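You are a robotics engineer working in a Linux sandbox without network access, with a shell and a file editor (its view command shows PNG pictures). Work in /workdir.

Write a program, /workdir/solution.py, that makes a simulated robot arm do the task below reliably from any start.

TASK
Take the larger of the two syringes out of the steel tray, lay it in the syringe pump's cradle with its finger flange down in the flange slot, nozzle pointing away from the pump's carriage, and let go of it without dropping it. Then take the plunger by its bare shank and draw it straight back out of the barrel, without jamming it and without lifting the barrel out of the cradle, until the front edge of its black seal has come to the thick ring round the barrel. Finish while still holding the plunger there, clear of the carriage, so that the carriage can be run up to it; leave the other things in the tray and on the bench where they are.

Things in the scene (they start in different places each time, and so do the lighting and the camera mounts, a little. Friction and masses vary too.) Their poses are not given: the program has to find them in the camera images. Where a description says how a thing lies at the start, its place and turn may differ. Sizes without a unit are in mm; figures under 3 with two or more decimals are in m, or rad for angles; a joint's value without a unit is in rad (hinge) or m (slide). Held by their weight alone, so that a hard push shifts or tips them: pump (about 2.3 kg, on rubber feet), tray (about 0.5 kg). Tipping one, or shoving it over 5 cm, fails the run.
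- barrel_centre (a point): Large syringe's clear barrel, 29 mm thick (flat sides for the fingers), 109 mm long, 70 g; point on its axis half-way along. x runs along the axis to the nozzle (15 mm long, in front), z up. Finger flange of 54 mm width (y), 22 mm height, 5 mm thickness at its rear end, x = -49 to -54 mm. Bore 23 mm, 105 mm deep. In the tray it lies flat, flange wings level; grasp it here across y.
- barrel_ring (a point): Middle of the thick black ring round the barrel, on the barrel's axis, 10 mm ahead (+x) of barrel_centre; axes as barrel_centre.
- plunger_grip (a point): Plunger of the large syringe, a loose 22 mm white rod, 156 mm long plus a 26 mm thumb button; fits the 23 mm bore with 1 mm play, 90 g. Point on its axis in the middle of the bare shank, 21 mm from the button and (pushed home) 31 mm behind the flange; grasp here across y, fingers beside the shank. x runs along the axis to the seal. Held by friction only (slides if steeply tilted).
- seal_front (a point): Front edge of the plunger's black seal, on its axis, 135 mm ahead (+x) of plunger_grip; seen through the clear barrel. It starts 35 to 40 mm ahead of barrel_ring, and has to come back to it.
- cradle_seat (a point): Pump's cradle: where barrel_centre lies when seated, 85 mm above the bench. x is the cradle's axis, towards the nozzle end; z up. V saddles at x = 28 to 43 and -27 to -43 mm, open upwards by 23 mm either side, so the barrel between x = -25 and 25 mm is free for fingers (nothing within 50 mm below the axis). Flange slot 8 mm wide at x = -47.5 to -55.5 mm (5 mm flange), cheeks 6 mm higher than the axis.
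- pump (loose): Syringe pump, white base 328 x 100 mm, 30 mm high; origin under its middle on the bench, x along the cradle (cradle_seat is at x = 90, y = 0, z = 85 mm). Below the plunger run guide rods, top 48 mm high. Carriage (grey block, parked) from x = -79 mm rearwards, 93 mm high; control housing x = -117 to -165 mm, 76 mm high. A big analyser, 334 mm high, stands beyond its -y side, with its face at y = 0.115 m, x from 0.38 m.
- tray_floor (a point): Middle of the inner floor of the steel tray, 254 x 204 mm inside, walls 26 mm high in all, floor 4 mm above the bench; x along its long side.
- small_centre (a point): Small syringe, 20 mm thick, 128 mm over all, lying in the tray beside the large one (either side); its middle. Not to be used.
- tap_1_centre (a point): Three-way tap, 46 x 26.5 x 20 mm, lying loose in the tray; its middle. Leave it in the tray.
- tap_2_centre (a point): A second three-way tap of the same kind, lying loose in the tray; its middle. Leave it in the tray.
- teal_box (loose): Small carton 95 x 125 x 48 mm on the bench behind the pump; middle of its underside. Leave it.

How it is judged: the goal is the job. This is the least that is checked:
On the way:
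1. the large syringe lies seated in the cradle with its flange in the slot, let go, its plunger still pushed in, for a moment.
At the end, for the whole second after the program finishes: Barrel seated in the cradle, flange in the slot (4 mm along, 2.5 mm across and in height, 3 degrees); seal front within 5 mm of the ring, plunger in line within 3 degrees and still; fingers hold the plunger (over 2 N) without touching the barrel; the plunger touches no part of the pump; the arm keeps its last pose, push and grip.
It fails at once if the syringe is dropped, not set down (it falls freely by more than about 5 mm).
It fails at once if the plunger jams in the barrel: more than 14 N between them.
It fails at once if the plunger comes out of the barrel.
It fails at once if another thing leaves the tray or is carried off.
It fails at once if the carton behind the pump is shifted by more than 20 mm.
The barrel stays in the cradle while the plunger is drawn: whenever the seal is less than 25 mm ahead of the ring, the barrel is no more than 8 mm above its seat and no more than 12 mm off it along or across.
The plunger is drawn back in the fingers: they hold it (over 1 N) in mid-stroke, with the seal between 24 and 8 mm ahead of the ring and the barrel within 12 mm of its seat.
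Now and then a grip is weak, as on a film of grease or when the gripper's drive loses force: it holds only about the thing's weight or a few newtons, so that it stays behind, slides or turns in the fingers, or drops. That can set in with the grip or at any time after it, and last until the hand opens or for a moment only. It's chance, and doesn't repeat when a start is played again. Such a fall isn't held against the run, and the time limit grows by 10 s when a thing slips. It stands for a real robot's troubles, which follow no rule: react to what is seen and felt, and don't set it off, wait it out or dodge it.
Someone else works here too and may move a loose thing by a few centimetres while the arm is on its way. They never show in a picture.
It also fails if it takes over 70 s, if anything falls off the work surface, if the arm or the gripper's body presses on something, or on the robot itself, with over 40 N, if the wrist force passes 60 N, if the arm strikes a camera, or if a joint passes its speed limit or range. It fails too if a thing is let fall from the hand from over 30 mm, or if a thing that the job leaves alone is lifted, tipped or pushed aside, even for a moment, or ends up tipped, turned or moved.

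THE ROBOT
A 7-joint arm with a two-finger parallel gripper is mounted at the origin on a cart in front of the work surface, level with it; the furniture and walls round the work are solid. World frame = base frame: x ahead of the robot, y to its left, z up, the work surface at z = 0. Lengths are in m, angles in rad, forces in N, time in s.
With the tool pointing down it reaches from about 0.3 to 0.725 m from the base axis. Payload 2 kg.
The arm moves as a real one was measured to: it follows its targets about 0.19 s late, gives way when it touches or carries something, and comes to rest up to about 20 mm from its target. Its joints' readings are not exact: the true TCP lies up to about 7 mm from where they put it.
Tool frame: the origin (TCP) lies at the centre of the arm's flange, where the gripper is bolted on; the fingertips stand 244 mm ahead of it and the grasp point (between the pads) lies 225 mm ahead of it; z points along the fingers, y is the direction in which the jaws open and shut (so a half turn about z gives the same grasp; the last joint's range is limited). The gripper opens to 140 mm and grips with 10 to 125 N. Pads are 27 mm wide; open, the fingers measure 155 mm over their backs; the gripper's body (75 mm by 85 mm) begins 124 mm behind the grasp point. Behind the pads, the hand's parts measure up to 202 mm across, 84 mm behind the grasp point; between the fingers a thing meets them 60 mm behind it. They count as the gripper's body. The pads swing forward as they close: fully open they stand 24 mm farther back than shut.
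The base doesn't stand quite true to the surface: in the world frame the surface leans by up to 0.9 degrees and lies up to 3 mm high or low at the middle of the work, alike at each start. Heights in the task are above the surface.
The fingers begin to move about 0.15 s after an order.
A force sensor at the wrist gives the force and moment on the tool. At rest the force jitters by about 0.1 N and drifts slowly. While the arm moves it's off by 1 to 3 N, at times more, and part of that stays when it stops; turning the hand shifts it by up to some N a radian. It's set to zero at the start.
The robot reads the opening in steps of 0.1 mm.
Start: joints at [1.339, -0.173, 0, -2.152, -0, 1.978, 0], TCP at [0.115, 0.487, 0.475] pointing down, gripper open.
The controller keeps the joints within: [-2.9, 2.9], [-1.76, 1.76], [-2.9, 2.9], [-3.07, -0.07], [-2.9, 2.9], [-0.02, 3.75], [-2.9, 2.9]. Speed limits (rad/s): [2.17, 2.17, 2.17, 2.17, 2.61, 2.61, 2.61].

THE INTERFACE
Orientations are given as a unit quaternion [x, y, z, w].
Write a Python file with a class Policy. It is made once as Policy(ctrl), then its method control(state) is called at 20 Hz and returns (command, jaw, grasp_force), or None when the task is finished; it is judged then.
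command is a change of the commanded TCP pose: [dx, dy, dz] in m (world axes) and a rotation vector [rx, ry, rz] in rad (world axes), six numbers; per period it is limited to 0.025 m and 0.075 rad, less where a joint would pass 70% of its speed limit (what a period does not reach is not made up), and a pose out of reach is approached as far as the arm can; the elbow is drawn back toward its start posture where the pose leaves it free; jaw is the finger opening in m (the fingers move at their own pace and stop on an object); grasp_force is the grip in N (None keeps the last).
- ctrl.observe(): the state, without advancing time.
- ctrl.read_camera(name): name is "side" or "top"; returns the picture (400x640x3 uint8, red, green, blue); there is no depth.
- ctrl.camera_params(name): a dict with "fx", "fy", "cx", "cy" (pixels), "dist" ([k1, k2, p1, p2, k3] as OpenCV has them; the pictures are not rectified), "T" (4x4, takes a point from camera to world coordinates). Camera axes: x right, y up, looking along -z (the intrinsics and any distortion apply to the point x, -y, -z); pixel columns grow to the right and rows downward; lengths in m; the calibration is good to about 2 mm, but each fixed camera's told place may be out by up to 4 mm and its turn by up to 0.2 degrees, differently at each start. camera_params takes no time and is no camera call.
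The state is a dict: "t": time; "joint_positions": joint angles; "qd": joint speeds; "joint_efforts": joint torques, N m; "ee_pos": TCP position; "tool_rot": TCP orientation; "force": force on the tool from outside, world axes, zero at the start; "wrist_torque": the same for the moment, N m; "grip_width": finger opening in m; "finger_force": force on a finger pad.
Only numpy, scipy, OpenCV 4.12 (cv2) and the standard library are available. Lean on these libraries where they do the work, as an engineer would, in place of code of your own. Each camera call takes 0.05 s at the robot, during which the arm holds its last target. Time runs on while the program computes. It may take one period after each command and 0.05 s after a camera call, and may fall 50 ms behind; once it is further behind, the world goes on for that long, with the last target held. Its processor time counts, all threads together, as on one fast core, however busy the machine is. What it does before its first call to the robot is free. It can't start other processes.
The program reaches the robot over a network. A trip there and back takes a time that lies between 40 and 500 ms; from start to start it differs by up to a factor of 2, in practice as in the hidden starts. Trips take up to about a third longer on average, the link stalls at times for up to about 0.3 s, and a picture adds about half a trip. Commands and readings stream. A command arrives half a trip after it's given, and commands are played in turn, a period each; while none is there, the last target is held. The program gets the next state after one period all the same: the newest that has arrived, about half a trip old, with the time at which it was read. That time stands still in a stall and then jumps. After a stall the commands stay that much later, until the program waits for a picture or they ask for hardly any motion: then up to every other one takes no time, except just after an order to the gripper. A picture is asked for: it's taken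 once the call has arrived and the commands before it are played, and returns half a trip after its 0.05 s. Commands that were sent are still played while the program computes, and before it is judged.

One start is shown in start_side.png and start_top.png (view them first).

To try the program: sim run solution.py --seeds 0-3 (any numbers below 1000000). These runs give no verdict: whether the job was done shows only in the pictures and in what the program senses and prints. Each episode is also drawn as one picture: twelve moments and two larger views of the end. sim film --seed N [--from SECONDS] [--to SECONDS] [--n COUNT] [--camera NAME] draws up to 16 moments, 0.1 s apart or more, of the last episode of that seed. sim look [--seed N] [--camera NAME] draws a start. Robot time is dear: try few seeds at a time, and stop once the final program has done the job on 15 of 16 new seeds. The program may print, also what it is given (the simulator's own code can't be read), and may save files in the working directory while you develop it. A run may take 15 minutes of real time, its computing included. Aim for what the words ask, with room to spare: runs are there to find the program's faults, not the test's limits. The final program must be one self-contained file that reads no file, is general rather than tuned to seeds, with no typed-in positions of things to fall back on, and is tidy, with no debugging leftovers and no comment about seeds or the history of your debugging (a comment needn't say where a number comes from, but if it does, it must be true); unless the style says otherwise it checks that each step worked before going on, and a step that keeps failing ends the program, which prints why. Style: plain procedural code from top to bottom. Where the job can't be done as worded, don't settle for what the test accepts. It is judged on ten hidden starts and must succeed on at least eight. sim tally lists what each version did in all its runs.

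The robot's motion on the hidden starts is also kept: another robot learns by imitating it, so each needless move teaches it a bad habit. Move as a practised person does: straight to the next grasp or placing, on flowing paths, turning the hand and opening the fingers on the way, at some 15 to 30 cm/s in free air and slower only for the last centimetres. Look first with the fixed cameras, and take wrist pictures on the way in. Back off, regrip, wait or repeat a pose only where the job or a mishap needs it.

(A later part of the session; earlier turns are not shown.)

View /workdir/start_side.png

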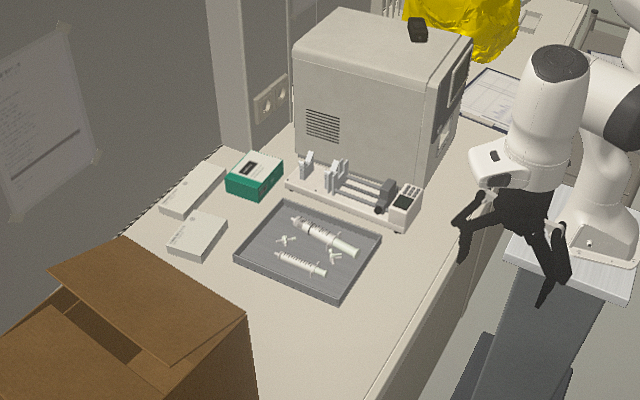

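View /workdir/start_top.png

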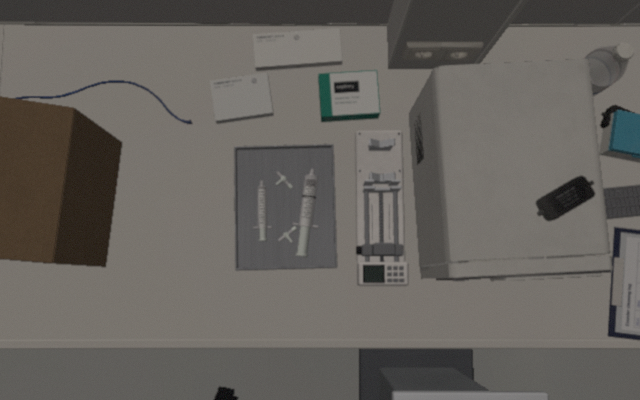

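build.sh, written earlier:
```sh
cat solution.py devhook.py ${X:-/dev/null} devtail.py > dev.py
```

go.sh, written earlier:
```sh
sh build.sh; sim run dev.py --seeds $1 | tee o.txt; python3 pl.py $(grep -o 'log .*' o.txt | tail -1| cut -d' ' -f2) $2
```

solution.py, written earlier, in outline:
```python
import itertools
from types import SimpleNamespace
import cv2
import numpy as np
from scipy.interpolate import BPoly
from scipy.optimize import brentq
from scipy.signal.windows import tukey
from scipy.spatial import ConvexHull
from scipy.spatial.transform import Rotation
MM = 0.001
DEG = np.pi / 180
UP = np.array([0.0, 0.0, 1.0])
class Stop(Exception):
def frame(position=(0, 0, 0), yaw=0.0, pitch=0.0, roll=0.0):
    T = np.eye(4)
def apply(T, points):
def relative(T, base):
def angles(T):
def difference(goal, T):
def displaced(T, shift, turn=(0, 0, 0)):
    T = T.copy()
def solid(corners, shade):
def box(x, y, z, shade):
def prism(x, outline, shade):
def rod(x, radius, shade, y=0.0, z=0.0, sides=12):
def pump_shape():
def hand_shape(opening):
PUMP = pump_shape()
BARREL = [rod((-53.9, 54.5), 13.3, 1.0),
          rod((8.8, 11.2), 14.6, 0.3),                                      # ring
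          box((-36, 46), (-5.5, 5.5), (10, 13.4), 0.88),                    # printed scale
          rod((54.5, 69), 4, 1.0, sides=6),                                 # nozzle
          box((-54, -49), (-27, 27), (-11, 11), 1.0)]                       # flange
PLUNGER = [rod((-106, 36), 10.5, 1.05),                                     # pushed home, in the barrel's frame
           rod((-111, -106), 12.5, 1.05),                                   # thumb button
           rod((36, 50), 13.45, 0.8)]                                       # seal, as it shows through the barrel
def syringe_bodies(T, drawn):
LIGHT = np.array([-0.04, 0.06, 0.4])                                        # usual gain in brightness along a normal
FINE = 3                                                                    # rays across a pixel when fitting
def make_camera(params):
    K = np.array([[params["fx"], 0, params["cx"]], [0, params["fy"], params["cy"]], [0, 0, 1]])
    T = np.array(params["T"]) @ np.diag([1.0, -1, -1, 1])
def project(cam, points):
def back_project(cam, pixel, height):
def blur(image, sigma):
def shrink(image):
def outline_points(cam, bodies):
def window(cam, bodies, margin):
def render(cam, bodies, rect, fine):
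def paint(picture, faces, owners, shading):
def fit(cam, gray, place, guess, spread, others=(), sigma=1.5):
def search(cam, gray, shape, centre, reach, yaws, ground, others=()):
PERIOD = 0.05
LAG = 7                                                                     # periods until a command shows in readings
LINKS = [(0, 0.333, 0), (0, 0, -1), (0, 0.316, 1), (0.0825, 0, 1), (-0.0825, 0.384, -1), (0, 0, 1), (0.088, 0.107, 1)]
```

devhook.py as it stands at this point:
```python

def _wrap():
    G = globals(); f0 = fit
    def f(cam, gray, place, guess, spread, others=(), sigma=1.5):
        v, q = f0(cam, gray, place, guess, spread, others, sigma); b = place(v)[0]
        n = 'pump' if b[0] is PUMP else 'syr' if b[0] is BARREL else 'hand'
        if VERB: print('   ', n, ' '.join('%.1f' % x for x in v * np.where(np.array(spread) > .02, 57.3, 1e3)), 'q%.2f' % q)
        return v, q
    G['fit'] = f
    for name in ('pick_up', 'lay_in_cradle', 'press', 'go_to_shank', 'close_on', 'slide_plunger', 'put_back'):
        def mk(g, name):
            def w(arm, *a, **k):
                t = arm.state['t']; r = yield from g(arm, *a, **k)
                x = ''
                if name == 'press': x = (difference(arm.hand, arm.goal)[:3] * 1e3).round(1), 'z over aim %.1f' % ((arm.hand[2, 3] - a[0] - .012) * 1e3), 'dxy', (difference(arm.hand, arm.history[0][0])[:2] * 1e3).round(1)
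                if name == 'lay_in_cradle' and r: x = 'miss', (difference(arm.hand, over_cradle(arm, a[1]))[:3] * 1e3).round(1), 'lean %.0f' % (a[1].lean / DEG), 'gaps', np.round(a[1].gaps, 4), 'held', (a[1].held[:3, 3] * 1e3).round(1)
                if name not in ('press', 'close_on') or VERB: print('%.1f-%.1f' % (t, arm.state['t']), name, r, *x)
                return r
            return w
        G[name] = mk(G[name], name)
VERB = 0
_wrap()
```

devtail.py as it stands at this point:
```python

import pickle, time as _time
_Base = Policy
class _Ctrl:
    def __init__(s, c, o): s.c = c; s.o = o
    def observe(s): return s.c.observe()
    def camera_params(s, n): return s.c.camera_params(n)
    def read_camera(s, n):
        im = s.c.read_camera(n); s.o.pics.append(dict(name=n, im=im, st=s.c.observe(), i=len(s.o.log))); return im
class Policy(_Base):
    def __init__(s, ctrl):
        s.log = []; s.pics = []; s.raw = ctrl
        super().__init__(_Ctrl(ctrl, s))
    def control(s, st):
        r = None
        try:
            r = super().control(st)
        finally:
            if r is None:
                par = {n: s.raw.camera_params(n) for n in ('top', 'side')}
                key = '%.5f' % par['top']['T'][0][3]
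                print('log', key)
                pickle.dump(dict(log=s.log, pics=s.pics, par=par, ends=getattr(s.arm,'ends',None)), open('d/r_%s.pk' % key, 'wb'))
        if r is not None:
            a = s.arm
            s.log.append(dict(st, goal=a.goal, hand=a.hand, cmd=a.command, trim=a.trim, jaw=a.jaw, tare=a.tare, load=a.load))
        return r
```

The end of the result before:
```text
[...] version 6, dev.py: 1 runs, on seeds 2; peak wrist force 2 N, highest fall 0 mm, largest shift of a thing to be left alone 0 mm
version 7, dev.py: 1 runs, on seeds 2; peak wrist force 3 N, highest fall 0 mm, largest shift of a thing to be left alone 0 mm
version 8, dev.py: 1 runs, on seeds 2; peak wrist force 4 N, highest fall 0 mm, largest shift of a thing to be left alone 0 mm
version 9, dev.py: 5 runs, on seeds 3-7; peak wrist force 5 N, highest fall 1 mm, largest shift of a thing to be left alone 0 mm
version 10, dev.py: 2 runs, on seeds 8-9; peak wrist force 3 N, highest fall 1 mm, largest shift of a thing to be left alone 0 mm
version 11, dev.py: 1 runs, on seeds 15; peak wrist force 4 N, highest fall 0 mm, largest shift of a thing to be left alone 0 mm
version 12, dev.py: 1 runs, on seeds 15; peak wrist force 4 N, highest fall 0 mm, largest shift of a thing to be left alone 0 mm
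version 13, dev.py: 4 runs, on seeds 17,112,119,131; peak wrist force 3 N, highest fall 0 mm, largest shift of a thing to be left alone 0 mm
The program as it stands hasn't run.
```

```bash
cd /workdir && cat -n solution.py | sed -n 520,870p; cat build.sh; ls; ls d | head -50
```

```text
   520	def on_bench(x, y, yaw, height=0.0):
   521	    return BENCH @ frame((x, y, height), yaw)
   522	
   523	
   524	def see_hand(arm, cam, gray, others):
   525	    """Updates arm.shift from where the pads show."""
   526	    shape = hand_shape(arm.state["grip_width"])
   527	    shift, quality = fit(cam, gray, lambda v: [(shape, displaced(arm.hand, [*v, arm.shift[2]]))],
   528	                         arm.shift[:2], [0.01, 0.01], others, sigma=3)
   529	    if quality > 0.7:
   530	        arm.shift = np.r_[shift, arm.shift[2]]
   531	
   532	
   533	def see_level(cam, gray, shape, place, height, ground, last, others, turn):
   534	    """Fits a thing that stands level on the bench, near its last pose if there is one. Returns x, y, yaw, ..."""
   535	    if last is None:
   536	        guesses = [search(cam, gray, shape, WORK_CENTRE + UP * height, WORK_REACH,
   537	                          np.arange(-turn, turn + DEG, 4 * DEG), ground, others)]
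   538	    else:
   539	        x, y, _ = relative(last, BENCH)[:3, 3]
   540	        yaw = angles(last)[0]
   541	        guesses = [search(cam, gray, shape, last[:3, 3], 0.06, yaw + np.arange(-12, 13, 4) * DEG, ground, others)]
   542	        if np.hypot(guesses[0][0] - x, guesses[0][1] - y) < 6 * MM and abs(guesses[0][2] - yaw) < 5 * DEG:
   543	            guesses = []
   544	        guesses.append((x, y, yaw))
   545	    fits = [fit(cam, gray, place, [*guess, 2.5 * MM], [0.01, 0.01, 0.05, 4 * MM], others) for guess in guesses]
   546	    return max(fits, key=lambda f: f[1])
   547	
   548	
   549	def see_pump(cam, gray, last=None, others=()):
   550	    values, quality = see_level(cam, gray, PUMP, lambda v: [(PUMP, on_bench(*v[:3]))], 0.0, 0.9, last, others, 24 * DEG)
   551	    if quality < 0.5:
   552	        raise Stop("the pump is not to be seen, or too much of it is hidden")
   553	    return on_bench(*values[:3])
   554	
   555	
   556	def see_lying(cam, gray, last=None, others=(), turn=36 * DEG):
   557	    """Pose of the syringe lying flat, and how far its plunger is out."""
   558	    place = lambda v: syringe_bodies(on_bench(*v[:3], AXIS_IN_TRAY), v[3])
   559	    values, quality = see_level(cam, gray, BARREL + PLUNGER, place, AXIS_IN_TRAY, 0.7, last, others, turn)
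   560	    if quality < 0.6:
   561	        raise Stop("the large syringe is not to be seen lying flat")
   562	    return on_bench(*values[:3], AXIS_IN_TRAY), values[3]
   563	
   564	
   565	def see_upright(cam, gray, guesses, others):
   566	    """Fits the syringe in the upright plane of each guess (pose, drawn). Returns the best pose, drawn and quality."""
   567	    found = []
   568	    for T, drawn in guesses:
   569	        pose = lambda v: T @ frame((v[0], 0, v[1]), pitch=v[2])
   570	        values, quality = fit(cam, gray, lambda v: syringe_bodies(pose(v), v[3]), [0, 0, 0, drawn],
   571	                              [5 * MM, 5 * MM, 0.05, 4 * MM], others, sigma=2)
   572	        found.append((pose(values), values[3], quality))
   573	    return max(found, key=lambda f: f[2])
   574	
   575	
   576	def see_held(arm, cam, gray, scene):
   577	    """Updates the syringe's pose in the hand. Its height is known from where it was taken, unless it has slipped."""
   578	    pump = [(PUMP, scene.pump)]
   579	    see_hand(arm, cam, gray, pump + syringe_bodies(seen_hand(arm) @ scene.held, scene.drawn))
   580	    expected, others = seen_hand(arm) @ scene.held, pump + hand_bodies(arm)
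   581	    pose = lambda v: expected @ frame((v[0], v[1], 0), pitch=v[2])
   582	    values, quality = fit(cam, gray, lambda v: syringe_bodies(pose(v), scene.drawn), [0, 0, 0], [5 * MM, 5 * MM, 0.03], others)
   583	    if quality > 0.72 and np.all(np.abs(values) < [4 * MM, 4 * MM, 2.5 * DEG]):
   584	        syringe = pose([*values[:2], 0])
   585	    else:
   586	        guesses = [(expected @ frame(pitch=-tilt * DEG), scene.drawn) for tilt in (0, 8, 18, 30, 45)]
   587	        syringe, scene.drawn, quality = see_upright(cam, gray, guesses, others)
   588	        if quality < 0.55:
   589	            raise Stop("the syringe has slipped and can't be made out in the hand")
   590	    scene.held = relative(syringe, seen_hand(arm))
   591	
   592	
   593	def finger_room(cam, gray, syringe):
   594	    """Gaps to leave between the barrel and the finger on its -y and +y side, so as to miss a tap lying close by."""
   595	    syringe, _ = see_lying(cam, gray, syringe)
   596	    along, out = np.arange(-50, 35) * MM, np.arange(20, 32) * MM
   597	    gaps = []
   598	    for side in (-1, 1):
   599	        spots = np.array([(x, side * y, -5 * MM) for x in along for y in out])
   600	        pixels = project(cam, apply(syringe, spots)).reshape(len(along), len(out), 2).astype(np.float32)
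   601	        strip = cv2.remap(gray, pixels, None, cv2.INTER_LINEAR)
   602	        taken = (strip > 1.12 * np.median(strip))[np.abs(along - GRIP_ON_BARREL[0]) < 17 * MM].any(0)
   603	        nearest = out[taken].min() if taken.any() else np.inf
   604	        gaps.append(np.clip(nearest - BARREL_THICKNESS / 2 - FINGER_THICKNESS - 1.5 * MM, 2.5 * MM, 6.5 * MM))
   605	    return gaps
   606	
   607	
   608	# ---------------------------------------------------------------- the job
   609	
   610	BARREL_THICKNESS, SHANK_THICKNESS, FINGER_THICKNESS = 29 * MM, 22 * MM, 7.5 * MM
   611	SYRINGE_WEIGHT = 1.57
   612	GRIP_ON_BARREL = np.array([-8, 0, 9]) * MM                                  # towards its centre of mass, tips off the floor
   613	GRIP_ON_SHANK = np.array([-85, 0, 6]) * MM                                  # with the plunger pushed home
   614	STROKE = 40 * MM                                                            # from pushed home to the seal at the ring
   615	CHEEK_HEIGHT = 17 * MM                                                      # of the axis over the seat, flange on a cheek
   616	CRADLE_OPENING = 36 * MM
   617	ANALYSER_FACE = 0.115
   618	HAND_OUTLINE = np.array([(25, -19), (25, 40), (45, 50), (68, 140), (80, 245)]) * MM   # half-width, way up the tool
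   619	
   620	
   621	def lean_at(arm, pump):
   622	    """Least lean of the hand towards +y that keeps it out of the analyser, from laying down to the end of the draw."""
   623	    spots = apply(pump @ SEAT, [GRIP_ON_BARREL, GRIP_ON_SHANK - [STROKE, 0, 0]]) - arm.shift + READING_ERROR
   624	    room = spots[:, 1].min() - ANALYSER_FACE
   625	    for lean in np.arange(0, 21) * DEG:
   626	        extent = (HAND_OUTLINE + [0, GRIP_ON_BARREL[2]]) @ [np.cos(lean), -np.sin(lean)]
   627	        if extent.max() + 3 * MM < room:
   628	            return lean
   629	    return None
   630	
   631	
   632	def no_room(pump):
   633	    gap = (pump @ SEAT)[1, 3] - ANALYSER_FACE
   634	    return Stop(f"no room for the fingers: the cradle's axis is {gap / MM:+.0f} mm from the analyser's face")
   635	
   636	
   637	def pick_up(arm, cam, scene):
   638	    """Takes the syringe by the barrel. Returns whether it is in the hand."""
   639	    def grasp():
   640	        sidestep = (scene.gaps[1] - scene.gaps[0]) / 2
   641	        return reading(arm, scene.syringe @ frame(roll=-scene.grasp_lean) @ frame(GRIP_ON_BARREL + [0, sidestep, 0]))
   642	
   643	    arm.jaw = BARREL_THICKNESS + sum(scene.gaps)
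   644	    hover = grasp() @ frame((0, 0, 0.04))
   645	    far = np.linalg.norm(difference(hover, arm.goal)[:2]) > 0.02
   646	    yield from move(arm, hover, 0.28, [hover[:3, 3] + UP * 0.06] if far else [], within=3 * MM)
   647	
   648	    gray = picture(arm)
   649	    see_hand(arm, cam, gray, [(PUMP, scene.pump)] * scene.in_cradle + syringe_bodies(scene.syringe, scene.drawn))
   650	    if not scene.in_cradle:
   651	        syringe, _ = see_lying(cam, gray, scene.syringe, hand_bodies(arm))
   652	        if np.linalg.norm(difference(syringe, scene.syringe)[:3]) > 2 * MM:
   653	            scene.syringe = syringe
   654	            see_hand(arm, cam, gray, syringe_bodies(scene.syringe, scene.drawn))
   655	    arm.tare = arm.wrenches[-1]
   656	    hover = grasp() @ frame((0, 0, 0.04))
   657	    if np.linalg.norm(difference(hover, arm.goal)[:2]) > 0.015:
   658	        yield from move(arm, hover, 0.15, within=5 * MM)
   659	    if not (yield from move(arm, grasp(), 0.08, [hover[:3, 3]], within=1.5 * MM, stop=lambda: felt(arm)[2] > 3)):
   660	        print("A finger met something on the way down to the barrel.")
   661	        scene.gaps = [gap + 2 * MM for gap in scene.gaps]
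   662	        yield from rise(arm, 0.025)
   663	        return False
   664	
   665	    if not (yield from close_on(arm, BARREL_THICKNESS, 40)):
   666	        print("The fingers got no firm hold of the barrel.")
   667	        yield from let_go(arm, BARREL_THICKNESS + sum(scene.gaps))
   668	        return False
   669	    scene.held = frame(relative(scene.syringe, seen_hand(arm))[:3, 3] * [1, 0, 1])
   670	    arm.load = SYRINGE_WEIGHT
   671	    return True
   672	
   673	
   674	def over_cradle(arm, scene, height=0.0):
   675	    """Hand pose, in readings, that holds the syringe that high over its seat."""
   676	    seat = scene.pump @ SEAT @ frame((0, 0, height), roll=-scene.lean)
   677	    return reading(arm, seat @ np.linalg.inv(scene.held))
   678	
   679	
   680	def lost(arm):
   681	    return arm.state["grip_width"] < BARREL_THICKNESS - 4 * MM
   682	
   683	
   684	def carry(arm, goal):
   685	    """Carries the syringe up, over and down to goal. Returns whether it is still in the hand."""
   686	    top = max(goal[2, 3], arm.goal[2, 3]) + min(0.045, np.linalg.norm(difference(goal, arm.goal)[:2]))
   687	    return (yield from move(arm, goal, 0.24, [[*arm.goal[:2, 3], top], [*goal[:2, 3], top]], stop=lambda: lost(arm)))
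   688	
   689	
   690	def put_back(arm, scene):
   691	    """Lays the syringe down again where it lay in the tray."""
   692	    down = reading(arm, scene.tray_place @ np.linalg.inv(scene.held))
   693	    if (yield from carry(arm, displaced(down, UP * 0.012))):
   694	        yield from press(arm, down[2, 3] - 0.012)
   695	    yield from let_go(arm, BARREL_THICKNESS + sum(scene.gaps))
   696	    yield from rise(arm, 0.04)
   697	
   698	
   699	def lay_in_cradle(arm, cam, scene):
   700	    """Carries the syringe over and lowers its flange into the slot. Returns whether it is down, still held."""
   701	    if not (yield from carry(arm, over_cradle(arm, scene, CHEEK_HEIGHT + 9 * MM))):
   702	        return False
   703	    look, offsets = True, [0.0]
   704	    for _ in range(7):
   705	        if look:
   706	            gray = picture(arm)
   707	            if lost(arm):
   708	                return False
   709	            in_hand = hand_bodies(arm) + syringe_bodies(seen_hand(arm) @ scene.held, scene.drawn)
   710	            scene.pump = see_pump(cam, gray, scene.pump, in_hand)
   711	            see_held(arm, cam, gray, scene)
   712	            if relative(seen_hand(arm) @ scene.held, scene.pump @ SEAT)[2, 3] < 4 * MM:
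   713	                return True
   714	            lean = lean_at(arm, scene.pump)
   715	            if lean is None:
   716	                yield from put_back(arm, scene)
   717	                raise no_room(scene.pump)
   718	            scene.lean = max(lean, scene.lean)
   719	            tilt = abs(angles(scene.held)[1])
   720	            if abs(np.linalg.inv(scene.held)[0, 3]) > 12 * MM or tilt > 20 * DEG:
   721	                print("The syringe has slipped too far to go into the cradle.")
   722	                yield from put_back(arm, scene)
   723	                return False
   724	
   725	        aim = over_cradle(arm, scene)
   726	        along = scene.pump[:3, 0]
   727	        start = displaced(aim, along * offsets[0] + UP * (CHEEK_HEIGHT + 4 * MM))
   728	        if not (yield from move(arm, start, 0.08, within=0.8 * MM, stop=lambda: lost(arm))):
   729	            return False
   730	        firm = yield from press(arm, aim[2, 3] - 0.012)
   731	        miss = difference(arm.hand, aim)[:3]
   732	        if firm and abs(miss[2]) < 4 * MM:
   733	            return True
   734	        look = not firm or abs(miss[2] - CHEEK_HEIGHT) > 4 * MM
   735	        if look:
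   736	            print("The syringe did not come to rest where expected.")
   737	        else:
   738	            print("The flange landed on a cheek.")
   739	            side = -np.sign(miss @ along)
   740	            offsets = offsets[1:] or list(side * np.array([2, -2, 4, -4]) * MM)
   741	    raise Stop("the flange would not go into the slot")
   742	
   743	
   744	def shank_pose(arm, scene, barrel_x, drawn):
   745	    """Hand pose at the plunger's grip, worked out from where the hand last held the seated barrel."""
   746	    return scene.seat_by_touch @ frame(GRIP_ON_SHANK + [barrel_x - drawn, 0, 0])
   747	
   748	
   749	def go_to_shank(arm, scene):
   750	    """Lets go of the barrel and hops back over the flange to the shank."""
   751	    axis = apply(arm.hand, scene.held[:3, 3] * [1, 0, 1])
   752	    scene.seat_by_touch = displaced(scene.pump @ frame(roll=-scene.lean), axis - scene.pump[:3, 3])
   753	    yield from let_go(arm, CRADLE_OPENING, periods=3)
   754	    shank = shank_pose(arm, scene, 0.0, scene.drawn)
   755	    lift = shank[:3, 2] * 0.058
   756	    yield from move(arm, shank, 0.17, [axis + lift + arm.hand[:3, 2] * GRIP_ON_BARREL[2], shank[:3, 3] + lift], within=1.2 * MM)
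   757	
   758	
   759	def seated(arm, cam, scene, drawn_guesses):
   760	    """Looks at the syringe in the cradle. Returns whether it lies seated."""
   761	    gray = picture(arm)
   762	    seat = scene.pump @ SEAT @ frame(roll=-scene.lean / 2)
   763	    others = [(PUMP, scene.pump)] + hand_bodies(arm)
   764	    scene.syringe, scene.drawn, quality = see_upright(cam, gray, [(seat, d) for d in drawn_guesses], others)
   765	    offset = relative(scene.syringe, seat)
   766	    if quality > 0.6 and np.abs(offset[:3, 3]).max() < 4 * MM and abs(angles(offset)[1]) < 3 * DEG:
   767	        return True
   768	    on_cheek = seat @ frame((0, 0, 8 * MM), pitch=10 * DEG)
   769	    scene.syringe, scene.drawn, quality = see_upright(cam, gray, [(scene.syringe, scene.drawn), (on_cheek, 2 * MM)], others)
   770	    if quality < 0.6:
   771	        raise Stop("the syringe is not to be seen in the cradle")
   772	    return False
   773	
   774	
   775	def slide_plunger(arm, scene, distance):
   776	    """Draws the held plunger back along the cradle's axis, giving way to whatever pushes it sideways, up or down.
   777	    Returns False if the grip or the plunger gave trouble."""
   778	    give = np.zeros(3)
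   779	    poses = list(path(arm.goal, displaced(arm.goal, -scene.pump[:3, 0] * distance), 0.04))
   780	    for pose in poses + poses[-1:] * (LAG + 2):
   781	        if not holding(arm, SHANK_THICKNESS) or np.linalg.norm(felt(arm)) > 6:
   782	            return False
   783	        give += 3 * MM * PERIOD * (beyond(felt_across(arm), 0.3) * pose[:3, 1] + beyond(felt(arm)[2], 1.2) * UP)
   784	        give = np.clip(give, -4 * MM, 4 * MM)
   785	        yield step(arm, displaced(pose, give))
   786	    return True
   787	
   788	
   789	def grip_and_slide(arm, cam, scene, wanted):
   790	    """Takes the shank, with the hand already there, and slides the plunger until it is seen to be out by wanted."""
   791	    for attempt in range(5):
   792	        if not holding(arm, SHANK_THICKNESS):
   793	            if attempt:
   794	                yield from let_go(arm, CRADLE_OPENING)
   795	                yield from move(arm, shank_pose(arm, scene, 0.0, scene.drawn), 0.05, within=1.2 * MM)
   796	            tare(arm)
   797	            if not (yield from close_on(arm, SHANK_THICKNESS, 15)):
   798	                print("The fingers got no firm hold of the plunger.")
   799	                continue
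   800	        start, before = arm.hand, scene.drawn
   801	        smooth = yield from slide_plunger(arm, scene, wanted - before)
   802	        expected = before - difference(arm.hand, start)[:3] @ scene.pump[:3, 0]
   803	        if not seated(arm, cam, scene, [expected, expected - 7 * MM]):
   804	            print("The barrel has risen in the cradle.")
   805	            smooth = False
   806	        if smooth and abs(scene.drawn - wanted) < 2.5 * MM and holding(arm, SHANK_THICKNESS):
   807	            return
   808	        print(f"The plunger is out by {scene.drawn / MM:.1f} mm, not held at {wanted / MM:.0f} mm as wanted.")
   809	        if not smooth:
   810	            yield from let_go(arm, CRADLE_OPENING)
   811	    raise Stop("the plunger could not be brought to its place")
   812	
   813	
   814	def job(arm):
   815	    side, top = (make_camera(arm.ctrl.camera_params(name)) for name in ("side", "top"))
   816	    gray = picture(arm)
   817	    scene = SimpleNamespace(pump=see_pump(side, gray), in_cradle=False)
   818	    scene.lean = lean_at(arm, scene.pump)
   819	    if scene.lean is None:
   820	        raise no_room(scene.pump)
   821	    scene.grasp_lean = GRASP_SHARE * scene.lean
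   822	    scene.syringe, scene.drawn = see_lying(side, gray)
   823	    scene.gaps = finger_room(top, picture(arm, "top"), scene.syringe)
   824	
   825	    for _ in range(5):
   826	        if not (yield from pick_up(arm, side, scene)):
   827	            continue
   828	        if not scene.in_cradle:
   829	            scene.tray_place = scene.syringe
   830	        if (yield from lay_in_cradle(arm, side, scene)):
   831	            yield from go_to_shank(arm, scene)
   832	            scene.in_cradle = True
   833	            if seated(arm, side, scene, [scene.drawn]):
   834	                break
   835	            print("The syringe lies in the cradle, but not seated.")
   836	            yield from rise(arm, 0.05)
   837	        else:
   838	            print("The syringe is no longer in the hand.")
   839	            arm.jaw, arm.load, scene.in_cradle = BARREL_THICKNESS + sum(scene.gaps), 0.0, False
   840	            yield from rise(arm, max(0.13 - arm.hand[2, 3], 0.0))
   841	            scene.syringe, scene.drawn = see_lying(side, picture(arm), None, hand_bodies(arm), turn=80 * DEG)
   842	    else:
   843	        raise Stop("the syringe could not be laid in the cradle")
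   844	
   845	    if scene.drawn > 7 * MM:
   846	        print("The plunger has slid out on the way; pushing it back in first.")
   847	        yield from grip_and_slide(arm, side, scene, 3 * MM)
   848	        yield from let_go(arm, CRADLE_OPENING, periods=2 * LAG)
   849	    yield from grip_and_slide(arm, side, scene, STROKE)
   850	    print(f"Done: the seal is {(STROKE - scene.drawn) / MM:+.1f} mm from the ring.")
   851	
   852	
   853	GRASP_SHARE = 0.0
   854	
   855	
   856	class Policy:
   857	    def __init__(self, ctrl):
   858	        self.arm = make_arm(ctrl)
   859	        self.steps = job(self.arm)
   860	
   861	    def control(self, state):
   862	        take_state(self.arm, state)
   863	        try:
   864	            return next(self.steps, None)
   865	        except Stop as reason:
   866	            print("Stopped:", reason)
   867	            return None
cat solution.py devhook.py ${X:-/dev/null} devtail.py > dev.py
a1.py
a2.py
a3.py
a4.py
arm.py
armsim.py
build.sh
cal.py
d
dev.py
devhook.py
devtail.py
ev.py
go.sh
job.py
kin.py
l2.txt
looks.txt
looks2.txt
model.py
o.txt
pics
pl.py
probe.py
probe2.py
probe3.py
probe4.py
shapes.py
solution.py
start_side.png
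start_top.png
t1.py
t10.py
t11.py
t12.py
t13.py
t2.py
t3.py
t4.py
t5.py
t6.py
t7.py
t8.py
t9.py
v.py
v2.py
v3.py
vis.py
x.py
feel
init.pk
keep_2.pk
m1799216276735.pk
m1799216766148.pk
m1799216784788.pk
old
p1799216167842.pk
p1799216168060.pk
p1799216168093.pk
p1799216168202.pk
p1799216700672.pk
p1799216707745.pk
p1799216714099.pk
p1799216720976.pk
p1799216727369.pk
pump.pk
r_0.38792.pk
r_0.38994.pk
r_0.39458.pk
r_0.39803.pk
r_0.39939.pk
r_0.40008.pk
r_0.41718.pk
syr.pk
touch.pk
```

```bash
cd /workdir && sim film --seed 119 --from 11 --to 15 --n 12 --camera side; cat t13.py; cat o.txt; ls -lt d | head; sim --help
```

```text
picture: /workdir/pics/part_0_119.png
from solution import *
import pickle,glob,os
I=[]
for f in sorted(glob.glob('d/r_*.pk'),key=os.path.getmtime):
    D=pickle.load(open(f,'rb'));cam=make_camera(D['par']['side']);P=[p for p in D['pics'] if p['name']=='side'];G=lambda p:p['im'].mean(2,dtype=np.float32)
    if len(P)<4: continue
    a=make_arm(None);take_state(a,P[-1]['st']);pump=see_pump(cam,G(P[-1]));see_hand(a,cam,G(P[-1]),[(PUMP,pump)]);o=[]
    for r0 in(0,-.25):
        v,q=fit(cam,G(P[-1]),lambda v:syringe_bodies(pump@SEAT@frame((v[0],0,v[1]),pitch=v[2],roll=v[3]),v[4]),[0,0,0,r0,.04],[.003,.003,.03,.3,.003],[(PUMP,pump)]+hand_bodies(a));o+=[np.round(v*[1e3,1e3,57.3,57.3,1e3],1),round(q,3)]
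    print(f,'hand roll %.0f'%(angles(a.hand)[2]/DEG),*o)
    u=project(cam,(pump@SEAT)[:3,3])[0].astype(int);I.append(cv2.resize(P[-1]['im'][u[1]-25:u[1]+30,u[0]-30:u[0]+50,::-1],None,fx=7,fy=7,interpolation=cv2.INTER_CUBIC))
I=(I+[I[0]*0]*6)[:6];cv2.imwrite('pics/T.png',np.vstack([np.hstack(I[:3]),np.hstack(I[3:6])]))
seed 17: ran (1.84 s, 0.22 s of it while the program computed)
  peaks (forces smoothed over 0.04 s; joint_speed as a share of its limit): {'wrist_N': 0.04, 'joint_speed': 0.0}
  printed:
    Stopped: no room for the fingers: the cradle's axis is +28 mm from the analyser's face
    log 0.41718
1 run
total 94552
-rw-r--r-- 1 agent agent  769494 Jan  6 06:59 r_0.41718.pk
-rw-r--r-- 1 agent agent 4891492 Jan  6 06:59 r_0.38792.pk
-rw-r--r-- 1 agent agent 4931890 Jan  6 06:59 r_0.39939.pk
-rw-r--r-- 1 agent agent 4885846 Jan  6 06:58 r_0.40008.pk
-rw-r--r-- 1 agent agent 4897236 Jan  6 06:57 r_0.39803.pk
-rw-r--r-- 1 agent agent 4912636 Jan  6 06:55 r_0.38994.pk
-rw-r--r-- 1 agent agent 4899276 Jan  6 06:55 r_0.39458.pk
drwxr-xr-x 2 agent agent    4096 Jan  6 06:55 old
drwxr-xr-x 2 agent agent    4096 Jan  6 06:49 feel
usage: sim [-h] {run,look,film,tally} ...

positional arguments:
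  {run,look,film,tally}

options:
  -h, --help            show this help message and exit
```

```bash
cd /workdir && cat > t13.py <<'E'
from solution import *
import pickle,glob,os
I=[]
for f in sorted(glob.glob('d/r_*.pk'),key=os.path.getmtime):
    D=pickle.load(open(f,'rb'));cam=make_camera(D['par']['side']);P=[p for p in D['pics'] if p['name']=='side'];G=lambda p:p['im'].mean(2,dtype=np.float32)
    if len(P)<4: continue
    pump=see_pump(cam,G(P[0]));a=make_arm(None);take_state(a,P[2]['st']);pump=see_pump(cam,G(P[2]),pump,hand_bodies(a))
    take_state(a,P[-1]['st']);see_hand(a,cam,G(P[-1]),[(PUMP,pump)]);o=[]
    for r0 in(0,-.25):
        v,q=fit(cam,G(P[-1]),lambda v:syringe_bodies(pump@SEAT@frame((v[0],0,v[1]),pitch=v[2],roll=v[3]),v[4]),[0,0,0,r0,.04],[.003,.003,.03,.3,.003],[(PUMP,pump)]+hand_bodies(a));o+=[np.round(v*[1e3,1e3,57.3,57.3,1e3],1),round(q,3)]
    print(f,'hand roll %.0f'%(angles(a.hand)[2]/DEG),*o)
    u=project(cam,(pump@SEAT)[:3,3])[0].astype(int);I.append(cv2.resize(P[-1]['im'][u[1]-25:u[1]+30,u[0]-30:u[0]+50,::-1],None,fx=7,fy=7,interpolation=cv2.INTER_CUBIC))
I=(I+[I[0]*0]*6)[:6];cv2.imwrite('pics/T.png',np.vstack([np.hstack(I[:3]),np.hstack(I[3:6])]))
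E
python3 t13.py; ls -t pics | head -20
```

View /workdir/pics/T.png

View /workdir/pics/part_0_119.png

```text
d/r_0.39458.pk hand roll -0 [ 1.2 -0.2 -0.8  2.8 39.7] 0.799 [  1.3  -0.7  -0.7 -11.5  39.8] 0.788
d/r_0.38994.pk hand roll -3 [ 0.6 -0.6  0.1  4.2 40.4] 0.857 [ 0.5 -0.6 -0.  -6.6 40.1] 0.838
d/r_0.39803.pk hand roll -10 [ 0.8 -1.3  0.7  5.6 39.9] 0.899 [ 0.8 -1.4  0.7  1.5 39.9] 0.895
d/r_0.40008.pk hand roll -12 [ 1.4 -0.9  0.6  8.2 41.3] 0.595 [ 1.1 -0.7  0.4  3.7 40.9] 0.594
d/r_0.39939.pk hand roll -13 [ 1.  -1.6  0.5  2.8 39.7] 0.831 [ 1.3 -2.   0.5 -8.4 39.7] 0.807
d/r_0.38792.pk hand roll -11 [ 1.2 -1.4  0.2  5.7 40.2] 0.839 [ 1.5 -1.8  0.2 -6.  40.3] 0.819
T.png
part_0_119.png
I.png
P.png
film_28_131.png
film_27_119.png
film_26_112.png
film_25_15.png
I0.png
film_24_15.png
film_23_9.png
film_23_8.png
film_21_7.png
film_21_6.png
film_21_5.png
film_21_4.png
film_21_3.png
film_16_2.png
film_15_2.png
film_14_2.png
```

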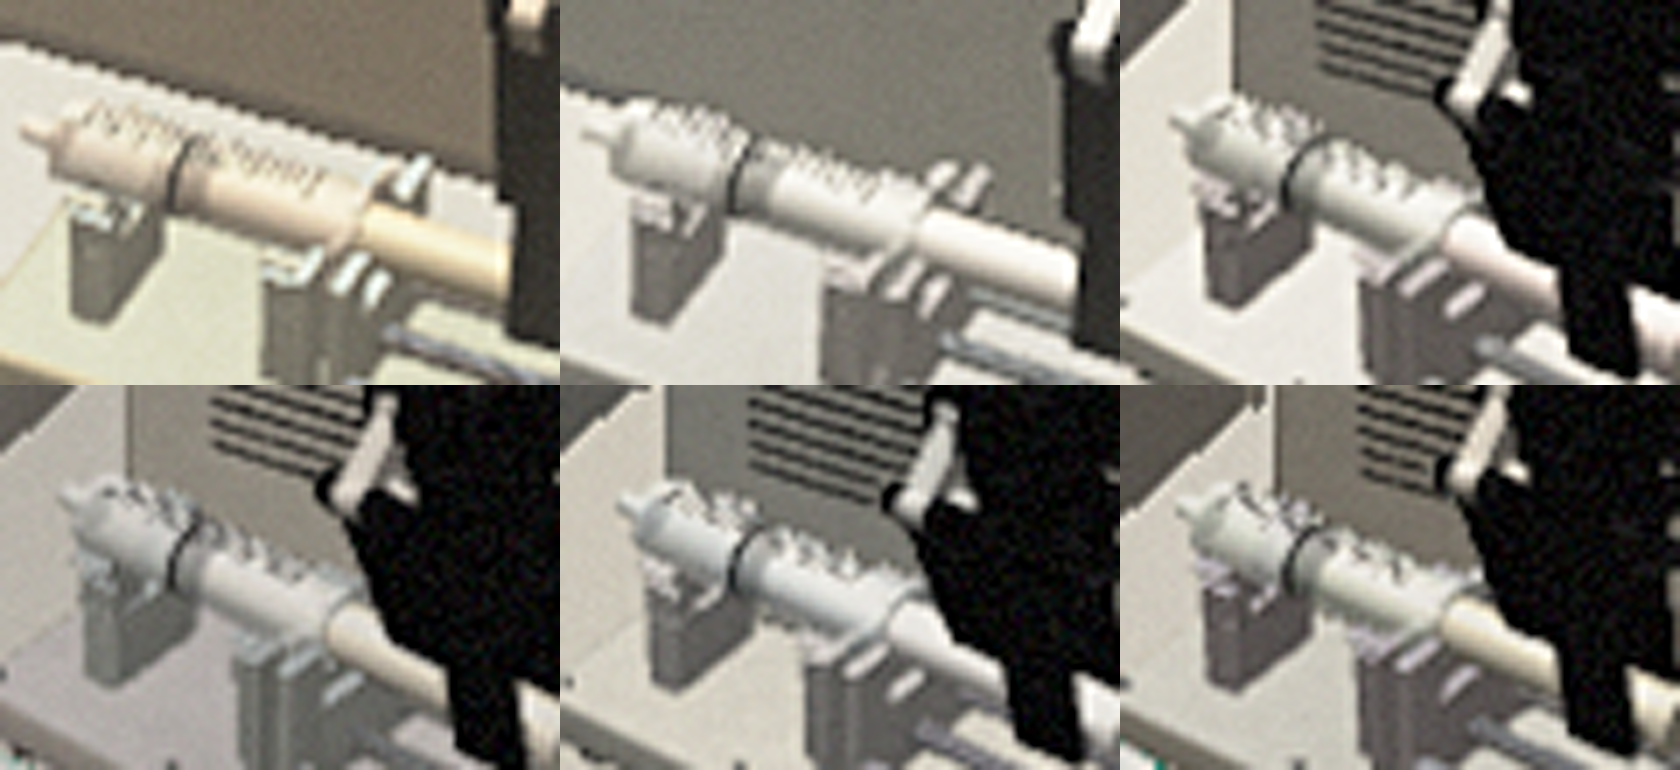

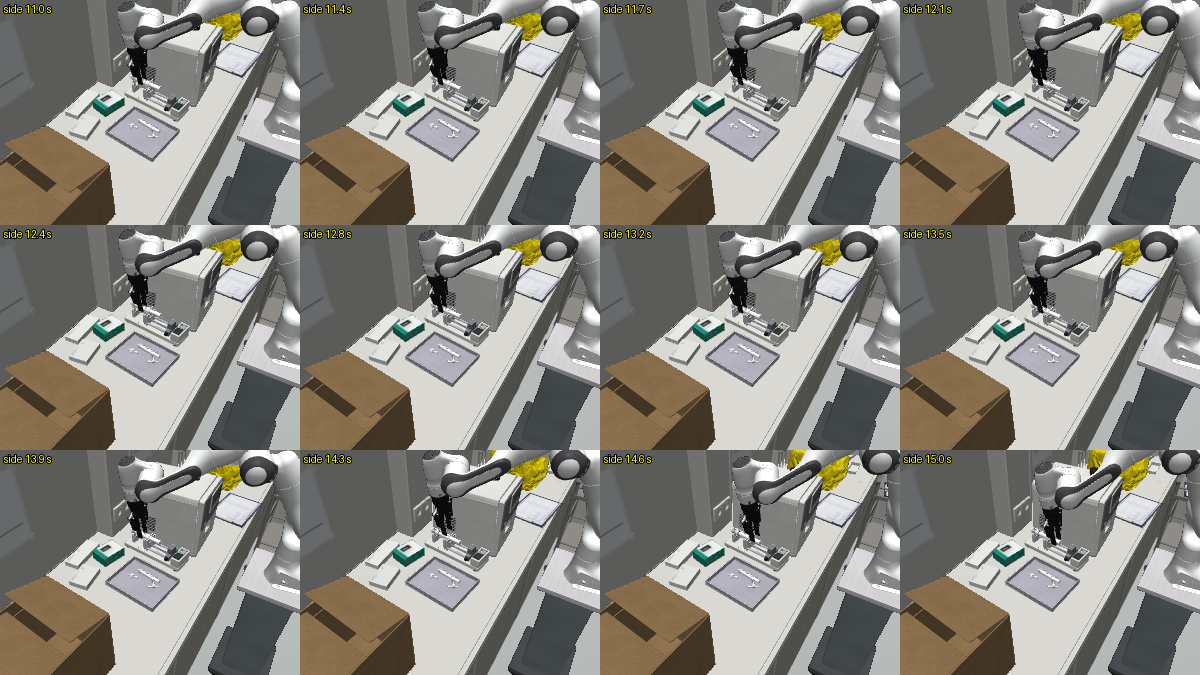

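```bash
cd /workdir && cp solution.py s_v13.py && python3 - <<'E'
s=open('solution.py').read()
def rep(a,b):
    global s
    assert s.count(a)==1,a
    s=s.replace(a,b)
rep('''        sidestep = (scene.gaps[1] - scene.gaps[0]) / 2
        return reading(arm, scene.syringe @ frame(roll=-scene.grasp_lean) @ frame(GRIP_ON_BARREL + [0, sidestep, 0]))
''','''        lean = scene.lean if scene.in_cradle else 0.0
        sidestep = (scene.gaps[1] - scene.gaps[0]) / 2
        return reading(arm, scene.syringe @ frame(roll=-lean) @ frame(GRIP_ON_BARREL + [0, sidestep, 0]))
''')
rep('''    scene.held = frame(relative(scene.syringe, seen_hand(arm))[:3, 3] * [1, 0, 1])
''','''    if not scene.in_cradle:
        scene.tray_place = scene.syringe
    scene.held = frame(relative(scene.syringe, seen_hand(arm))[:3, 3] * [1, 0, 1])
''')
a=s.index('def shank_pose'); b=s.index('def slide_plunger')
s=s[:a]+'''def shank_pose(scene):
    """Hand pose, in readings, at the plunger's grip."""
    return scene.seat_reading @ frame(roll=-scene.lean) @ frame(GRIP_ON_SHANK - [scene.drawn, 0, 0])


def go_to_shank(arm, scene):
    """Lets go of the barrel, whose axis is now known by touch, and hops back over the flange to the shank."""
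    axis = apply(arm.hand, scene.held[:3, 3] * [1, 0, 1])
    scene.seat_reading = displaced(scene.pump, axis - scene.pump[:3, 3])
    yield from let_go(arm, CRADLE_OPENING, periods=3)
    shank = shank_pose(scene)
    lift = shank[:3, 2] * 0.058
    via = [axis + lift + arm.hand[:3, 2] * GRIP_ON_BARREL[2], shank[:3, 3] + lift]
    yield from move(arm, shank, 0.17, via, within=1.2 * MM)


def find_again(arm, cam, scene):
    """Looks for the syringe once it is out of the hand. Returns whether it has come to lie seated in the cradle."""
    arm.jaw, arm.load = BARREL_THICKNESS + sum(scene.gaps), 0.0
    yield from rise(arm, max(0.16 - arm.hand[2, 3], 0.0))
    gray = picture(arm)
    scene.pump = see_pump(cam, gray, scene.pump, hand_bodies(arm))
    near = np.linalg.norm(difference(scene.pump @ SEAT, seen_hand(arm))[:2]) < 0.06
    found, seated = see_in_cradle(arm, cam, gray, scene, [scene.drawn]) if near else (False, False)
    scene.in_cradle = found
    if seated:
        scene.seat_reading = reading(arm, scene.pump @ SEAT)
        arm.jaw, shank = CRADLE_OPENING, shank_pose(scene)
        yield from move(arm, shank, 0.17, [apply(shank, UP * 0.07)], within=1.2 * MM)
    elif not found:
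        others = [(PUMP, scene.pump)] + hand_bodies(arm)
        scene.syringe, scene.drawn = see_lying(cam, gray, None, others, turn=80 * DEG)
    return seated


def lies_seated(arm, cam, scene, drawn_guesses):
    found, seated = see_in_cradle(arm, cam, picture(arm), scene, drawn_guesses)
    if not found:
        raise Stop("the syringe is not to be seen in the cradle")
    return seated


'''+s[b:]
rep('''def finger_room(''','''def see_in_cradle(arm, cam, gray, scene, drawn_guesses):
    """Updates the pose of the syringe in the cradle. Returns whether it is there, and whether it lies seated."""
    seat = scene.pump @ SEAT
    others = [(PUMP, scene.pump)] + hand_bodies(arm)
    on_cheek = [seat @ frame((x, 0, 8 * MM), pitch=10 * DEG) for x in (-4 * MM, 4 * MM)]
    found = []
    for guesses in itertools.product([seat], drawn_guesses), itertools.product(on_cheek, drawn_guesses[:1]):
        found.append(see_upright(cam, gray, guesses, others))
        syringe, drawn, quality = max(found, key=lambda f: f[2])
        offset = relative(syringe, seat)
        seated = quality > 0.55 and np.abs(offset[:3, 3]).max() < 4 * MM and abs(angles(offset)[1]) < 3 * DEG
        if seated:
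            break
    if quality > 0.55:
        scene.syringe, scene.drawn = syringe, drawn
    return quality > 0.55, seated


def finger_room(''')
rep("shank_pose(arm, scene, 0.0, scene.drawn), 0.05","shank_pose(scene), 0.05")
rep("if not seated(arm, cam, scene, [expected","if not lies_seated(arm, cam, scene, [expected")
rep("    scene.grasp_lean = GRASP_SHARE * scene.lean\n","")
rep("GRASP_SHARE = 0.0\n\n\n","")
a=s.index("        if not scene.in_cradle:\n            scene.tray_place = scene.syringe\n        if (yield from lay"); b=s.index("    else:\n        raise Stop(\"the syringe could not be laid")
s=s[:a]+'''        if (yield from lay_in_cradle(arm, side, scene)):
            yield from go_to_shank(arm, scene)
            if lies_seated(arm, side, scene, [scene.drawn]):
                break
            print("The syringe lies in the cradle, but not seated.")
            scene.in_cradle = True
            yield from rise(arm, 0.05)
        else:
            print("The syringe is out of the hand; looking for it.")
            if (yield from find_again(arm, side, scene)):
                break
'''+s[b:]
open('solution.py','w').write(s)
E
awk 'length>120{print FILENAME": "FNR": "length}' solution.py; python3 -m pyflakes solution.py 2>&1 | head
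cat > devhook.py <<'E'

def _wrap():
    G = globals(); f0 = fit; Q = G['QS'] = []
    def f(cam, gray, place, guess, spread, others=(), sigma=1.5):
        v, q = f0(cam, gray, place, guess, spread, others, sigma); b = place(v)[0]
        n = 'pump' if b[0] is PUMP else 'syr' if b[0] is BARREL else 'hand'
        if VERB: print('   ', n, ' '.join('%.1f' % x for x in v * np.where(np.array(spread) > .02, 57.3, 1e3)), 'q%.2f' % q)
        Q.append('%s%.0f' % (n[0], q * 100))
        return v, q
    G['fit'] = f
    for name in ('pick_up', 'lay_in_cradle', 'press', 'go_to_shank', 'close_on', 'slide_plunger', 'put_back', 'find_again'):
        def mk(g, name):
            def w(arm, *a, **k):
                t = arm.state['t']; r = yield from g(arm, *a, **k)
                x = ''
                if name == 'press': x = (difference(arm.hand, arm.goal)[:3] * 1e3).round(1), 'z over aim %.1f' % ((arm.hand[2, 3] - a[0] - .012) * 1e3), 'dxy', (difference(arm.hand, arm.history[0][0])[:2] * 1e3).round(1)
                if name == 'lay_in_cradle' and r: x = 'miss', (difference(arm.hand, over_cradle(arm, a[1]))[:3] * 1e3).round(1), 'lean %.0f' % (a[1].lean / DEG), 'gaps', np.round(a[1].gaps, 4), 'held', (a[1].held[:3, 3] * 1e3).round(1)
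                if name not in ('press', 'close_on') or VERB: print('%.1f-%.1f' % (t, arm.state['t']), name, r, *x)
                return r
            return w
        G[name] = mk(G[name], name)
VERB = 0
_wrap()
E
sed -i "s/print('log', key)/print(*QS, 'log', key)/" devtail.py
sh go.sh 200-203 0
```

```text
solution.py: 292: 122
solution.py: 308: 123
solution.py: 314: 121
solution.py: 399: 122
solution.py: 582: 127
solution.py: 630: 124
solution.py: 633: 122
seed 200: ran (16.97 s, 1.24 s of it while the program computed)
  peaks (forces smoothed over 0.04 s; joint_speed as a share of its limit): {'wrist_N': 2.76, 'joint_speed': 0.28}
  printed:
    1.1-5.7 pick_up True
    5.7-11.2 lay_in_cradle True miss [0.3 0.1 0.4] lean 4 gaps [0.0065 0.0065] held [ 8.   0.3 -8.6]
    11.2-12.7 go_to_shank None
    13.5-15.1 slide_plunger True
    Done: the seal is -1.4 mm from the ring.
    p90 s86 s84 s85 h90 s90 p91 h93 s91 s91 s88 s88 log 0.41612
seed 201: ran (23.02 s, 1.5 s of it while the program computed)
  peaks (forces smoothed over 0.04 s; joint_speed as a share of its limit): {'wrist_N': 4.35, 'joint_speed': 0.29}
  printed:
    1.0-5.5 pick_up True
    5.5-6.2 lay_in_cradle False
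    The syringe is out of the hand; looking for it.
    6.2-7.9 find_again False
    7.9-11.8 pick_up True
    11.8-16.9 lay_in_cradle True miss [ 0.4 -0.4  1. ] lean 4 gaps [0.0065 0.0065] held [ 7.3  0.6 -9.5]
    16.9-18.6 go_to_shank None
    19.6-21.2 slide_plunger True
    Done: the seal is -0.3 mm from the ring.
    p83 s89 s80 h89 s92 p82 s90 h92 s92 p85 h83 s89 s89 s88 s89 log 0.38746
seed 202: ran (16.6 s, 1.2 s of it while the program computed)
  peaks (forces smoothed over 0.04 s; joint_speed as a share of its limit): {'wrist_N': 2.8, 'joint_speed': 0.38}
  printed:
    1.1-4.9 pick_up True
    4.9-10.9 lay_in_cradle True miss [ 0.7 -0.3  0.9] lean 5 gaps [0.0065 0.0065] held [ 6.4  1.8 -9.4]
    10.9-12.5 go_to_shank None
    13.3-14.9 slide_plunger True
    Done: the seal is -1.2 mm from the ring.
    p92 s83 s81 h97 s88 p93 h86 s85 s87 s87 s85 log 0.42130
seed 203: ran (18.22 s, 1.59 s of it while the program computed)
  peaks (forces smoothed over 0.04 s; joint_speed as a share of its limit): {'wrist_N': 2.94, 'joint_speed': 0.3}; upsets: ['pump was moved 23 mm at 6.9 s']
  printed:
    1.2-6.1 pick_up True
    6.1-12.2 lay_in_cradle True miss [0.2 1.1 0.7] lean 1 gaps [0.0065 0.0065] held [ 7.5  0.8 -9.3]
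    12.2-13.9 go_to_shank None
    14.9-16.5 slide_plunger True
    Done: the seal is -0.9 mm from the ring.
    p90 s87 s81 s81 h94 s91 p93 p93 h98 s91 s87 s84 s84 log 0.38907
seed 200 drawn, picture: /workdir/pics/film_33_200.png
seed 201 drawn, picture: /workdir/pics/film_33_201.png
seed 202 drawn, picture: /workdir/pics/film_33_202.png
seed 203 drawn, picture: /workdir/pics/film_33_203.png
4 run
```

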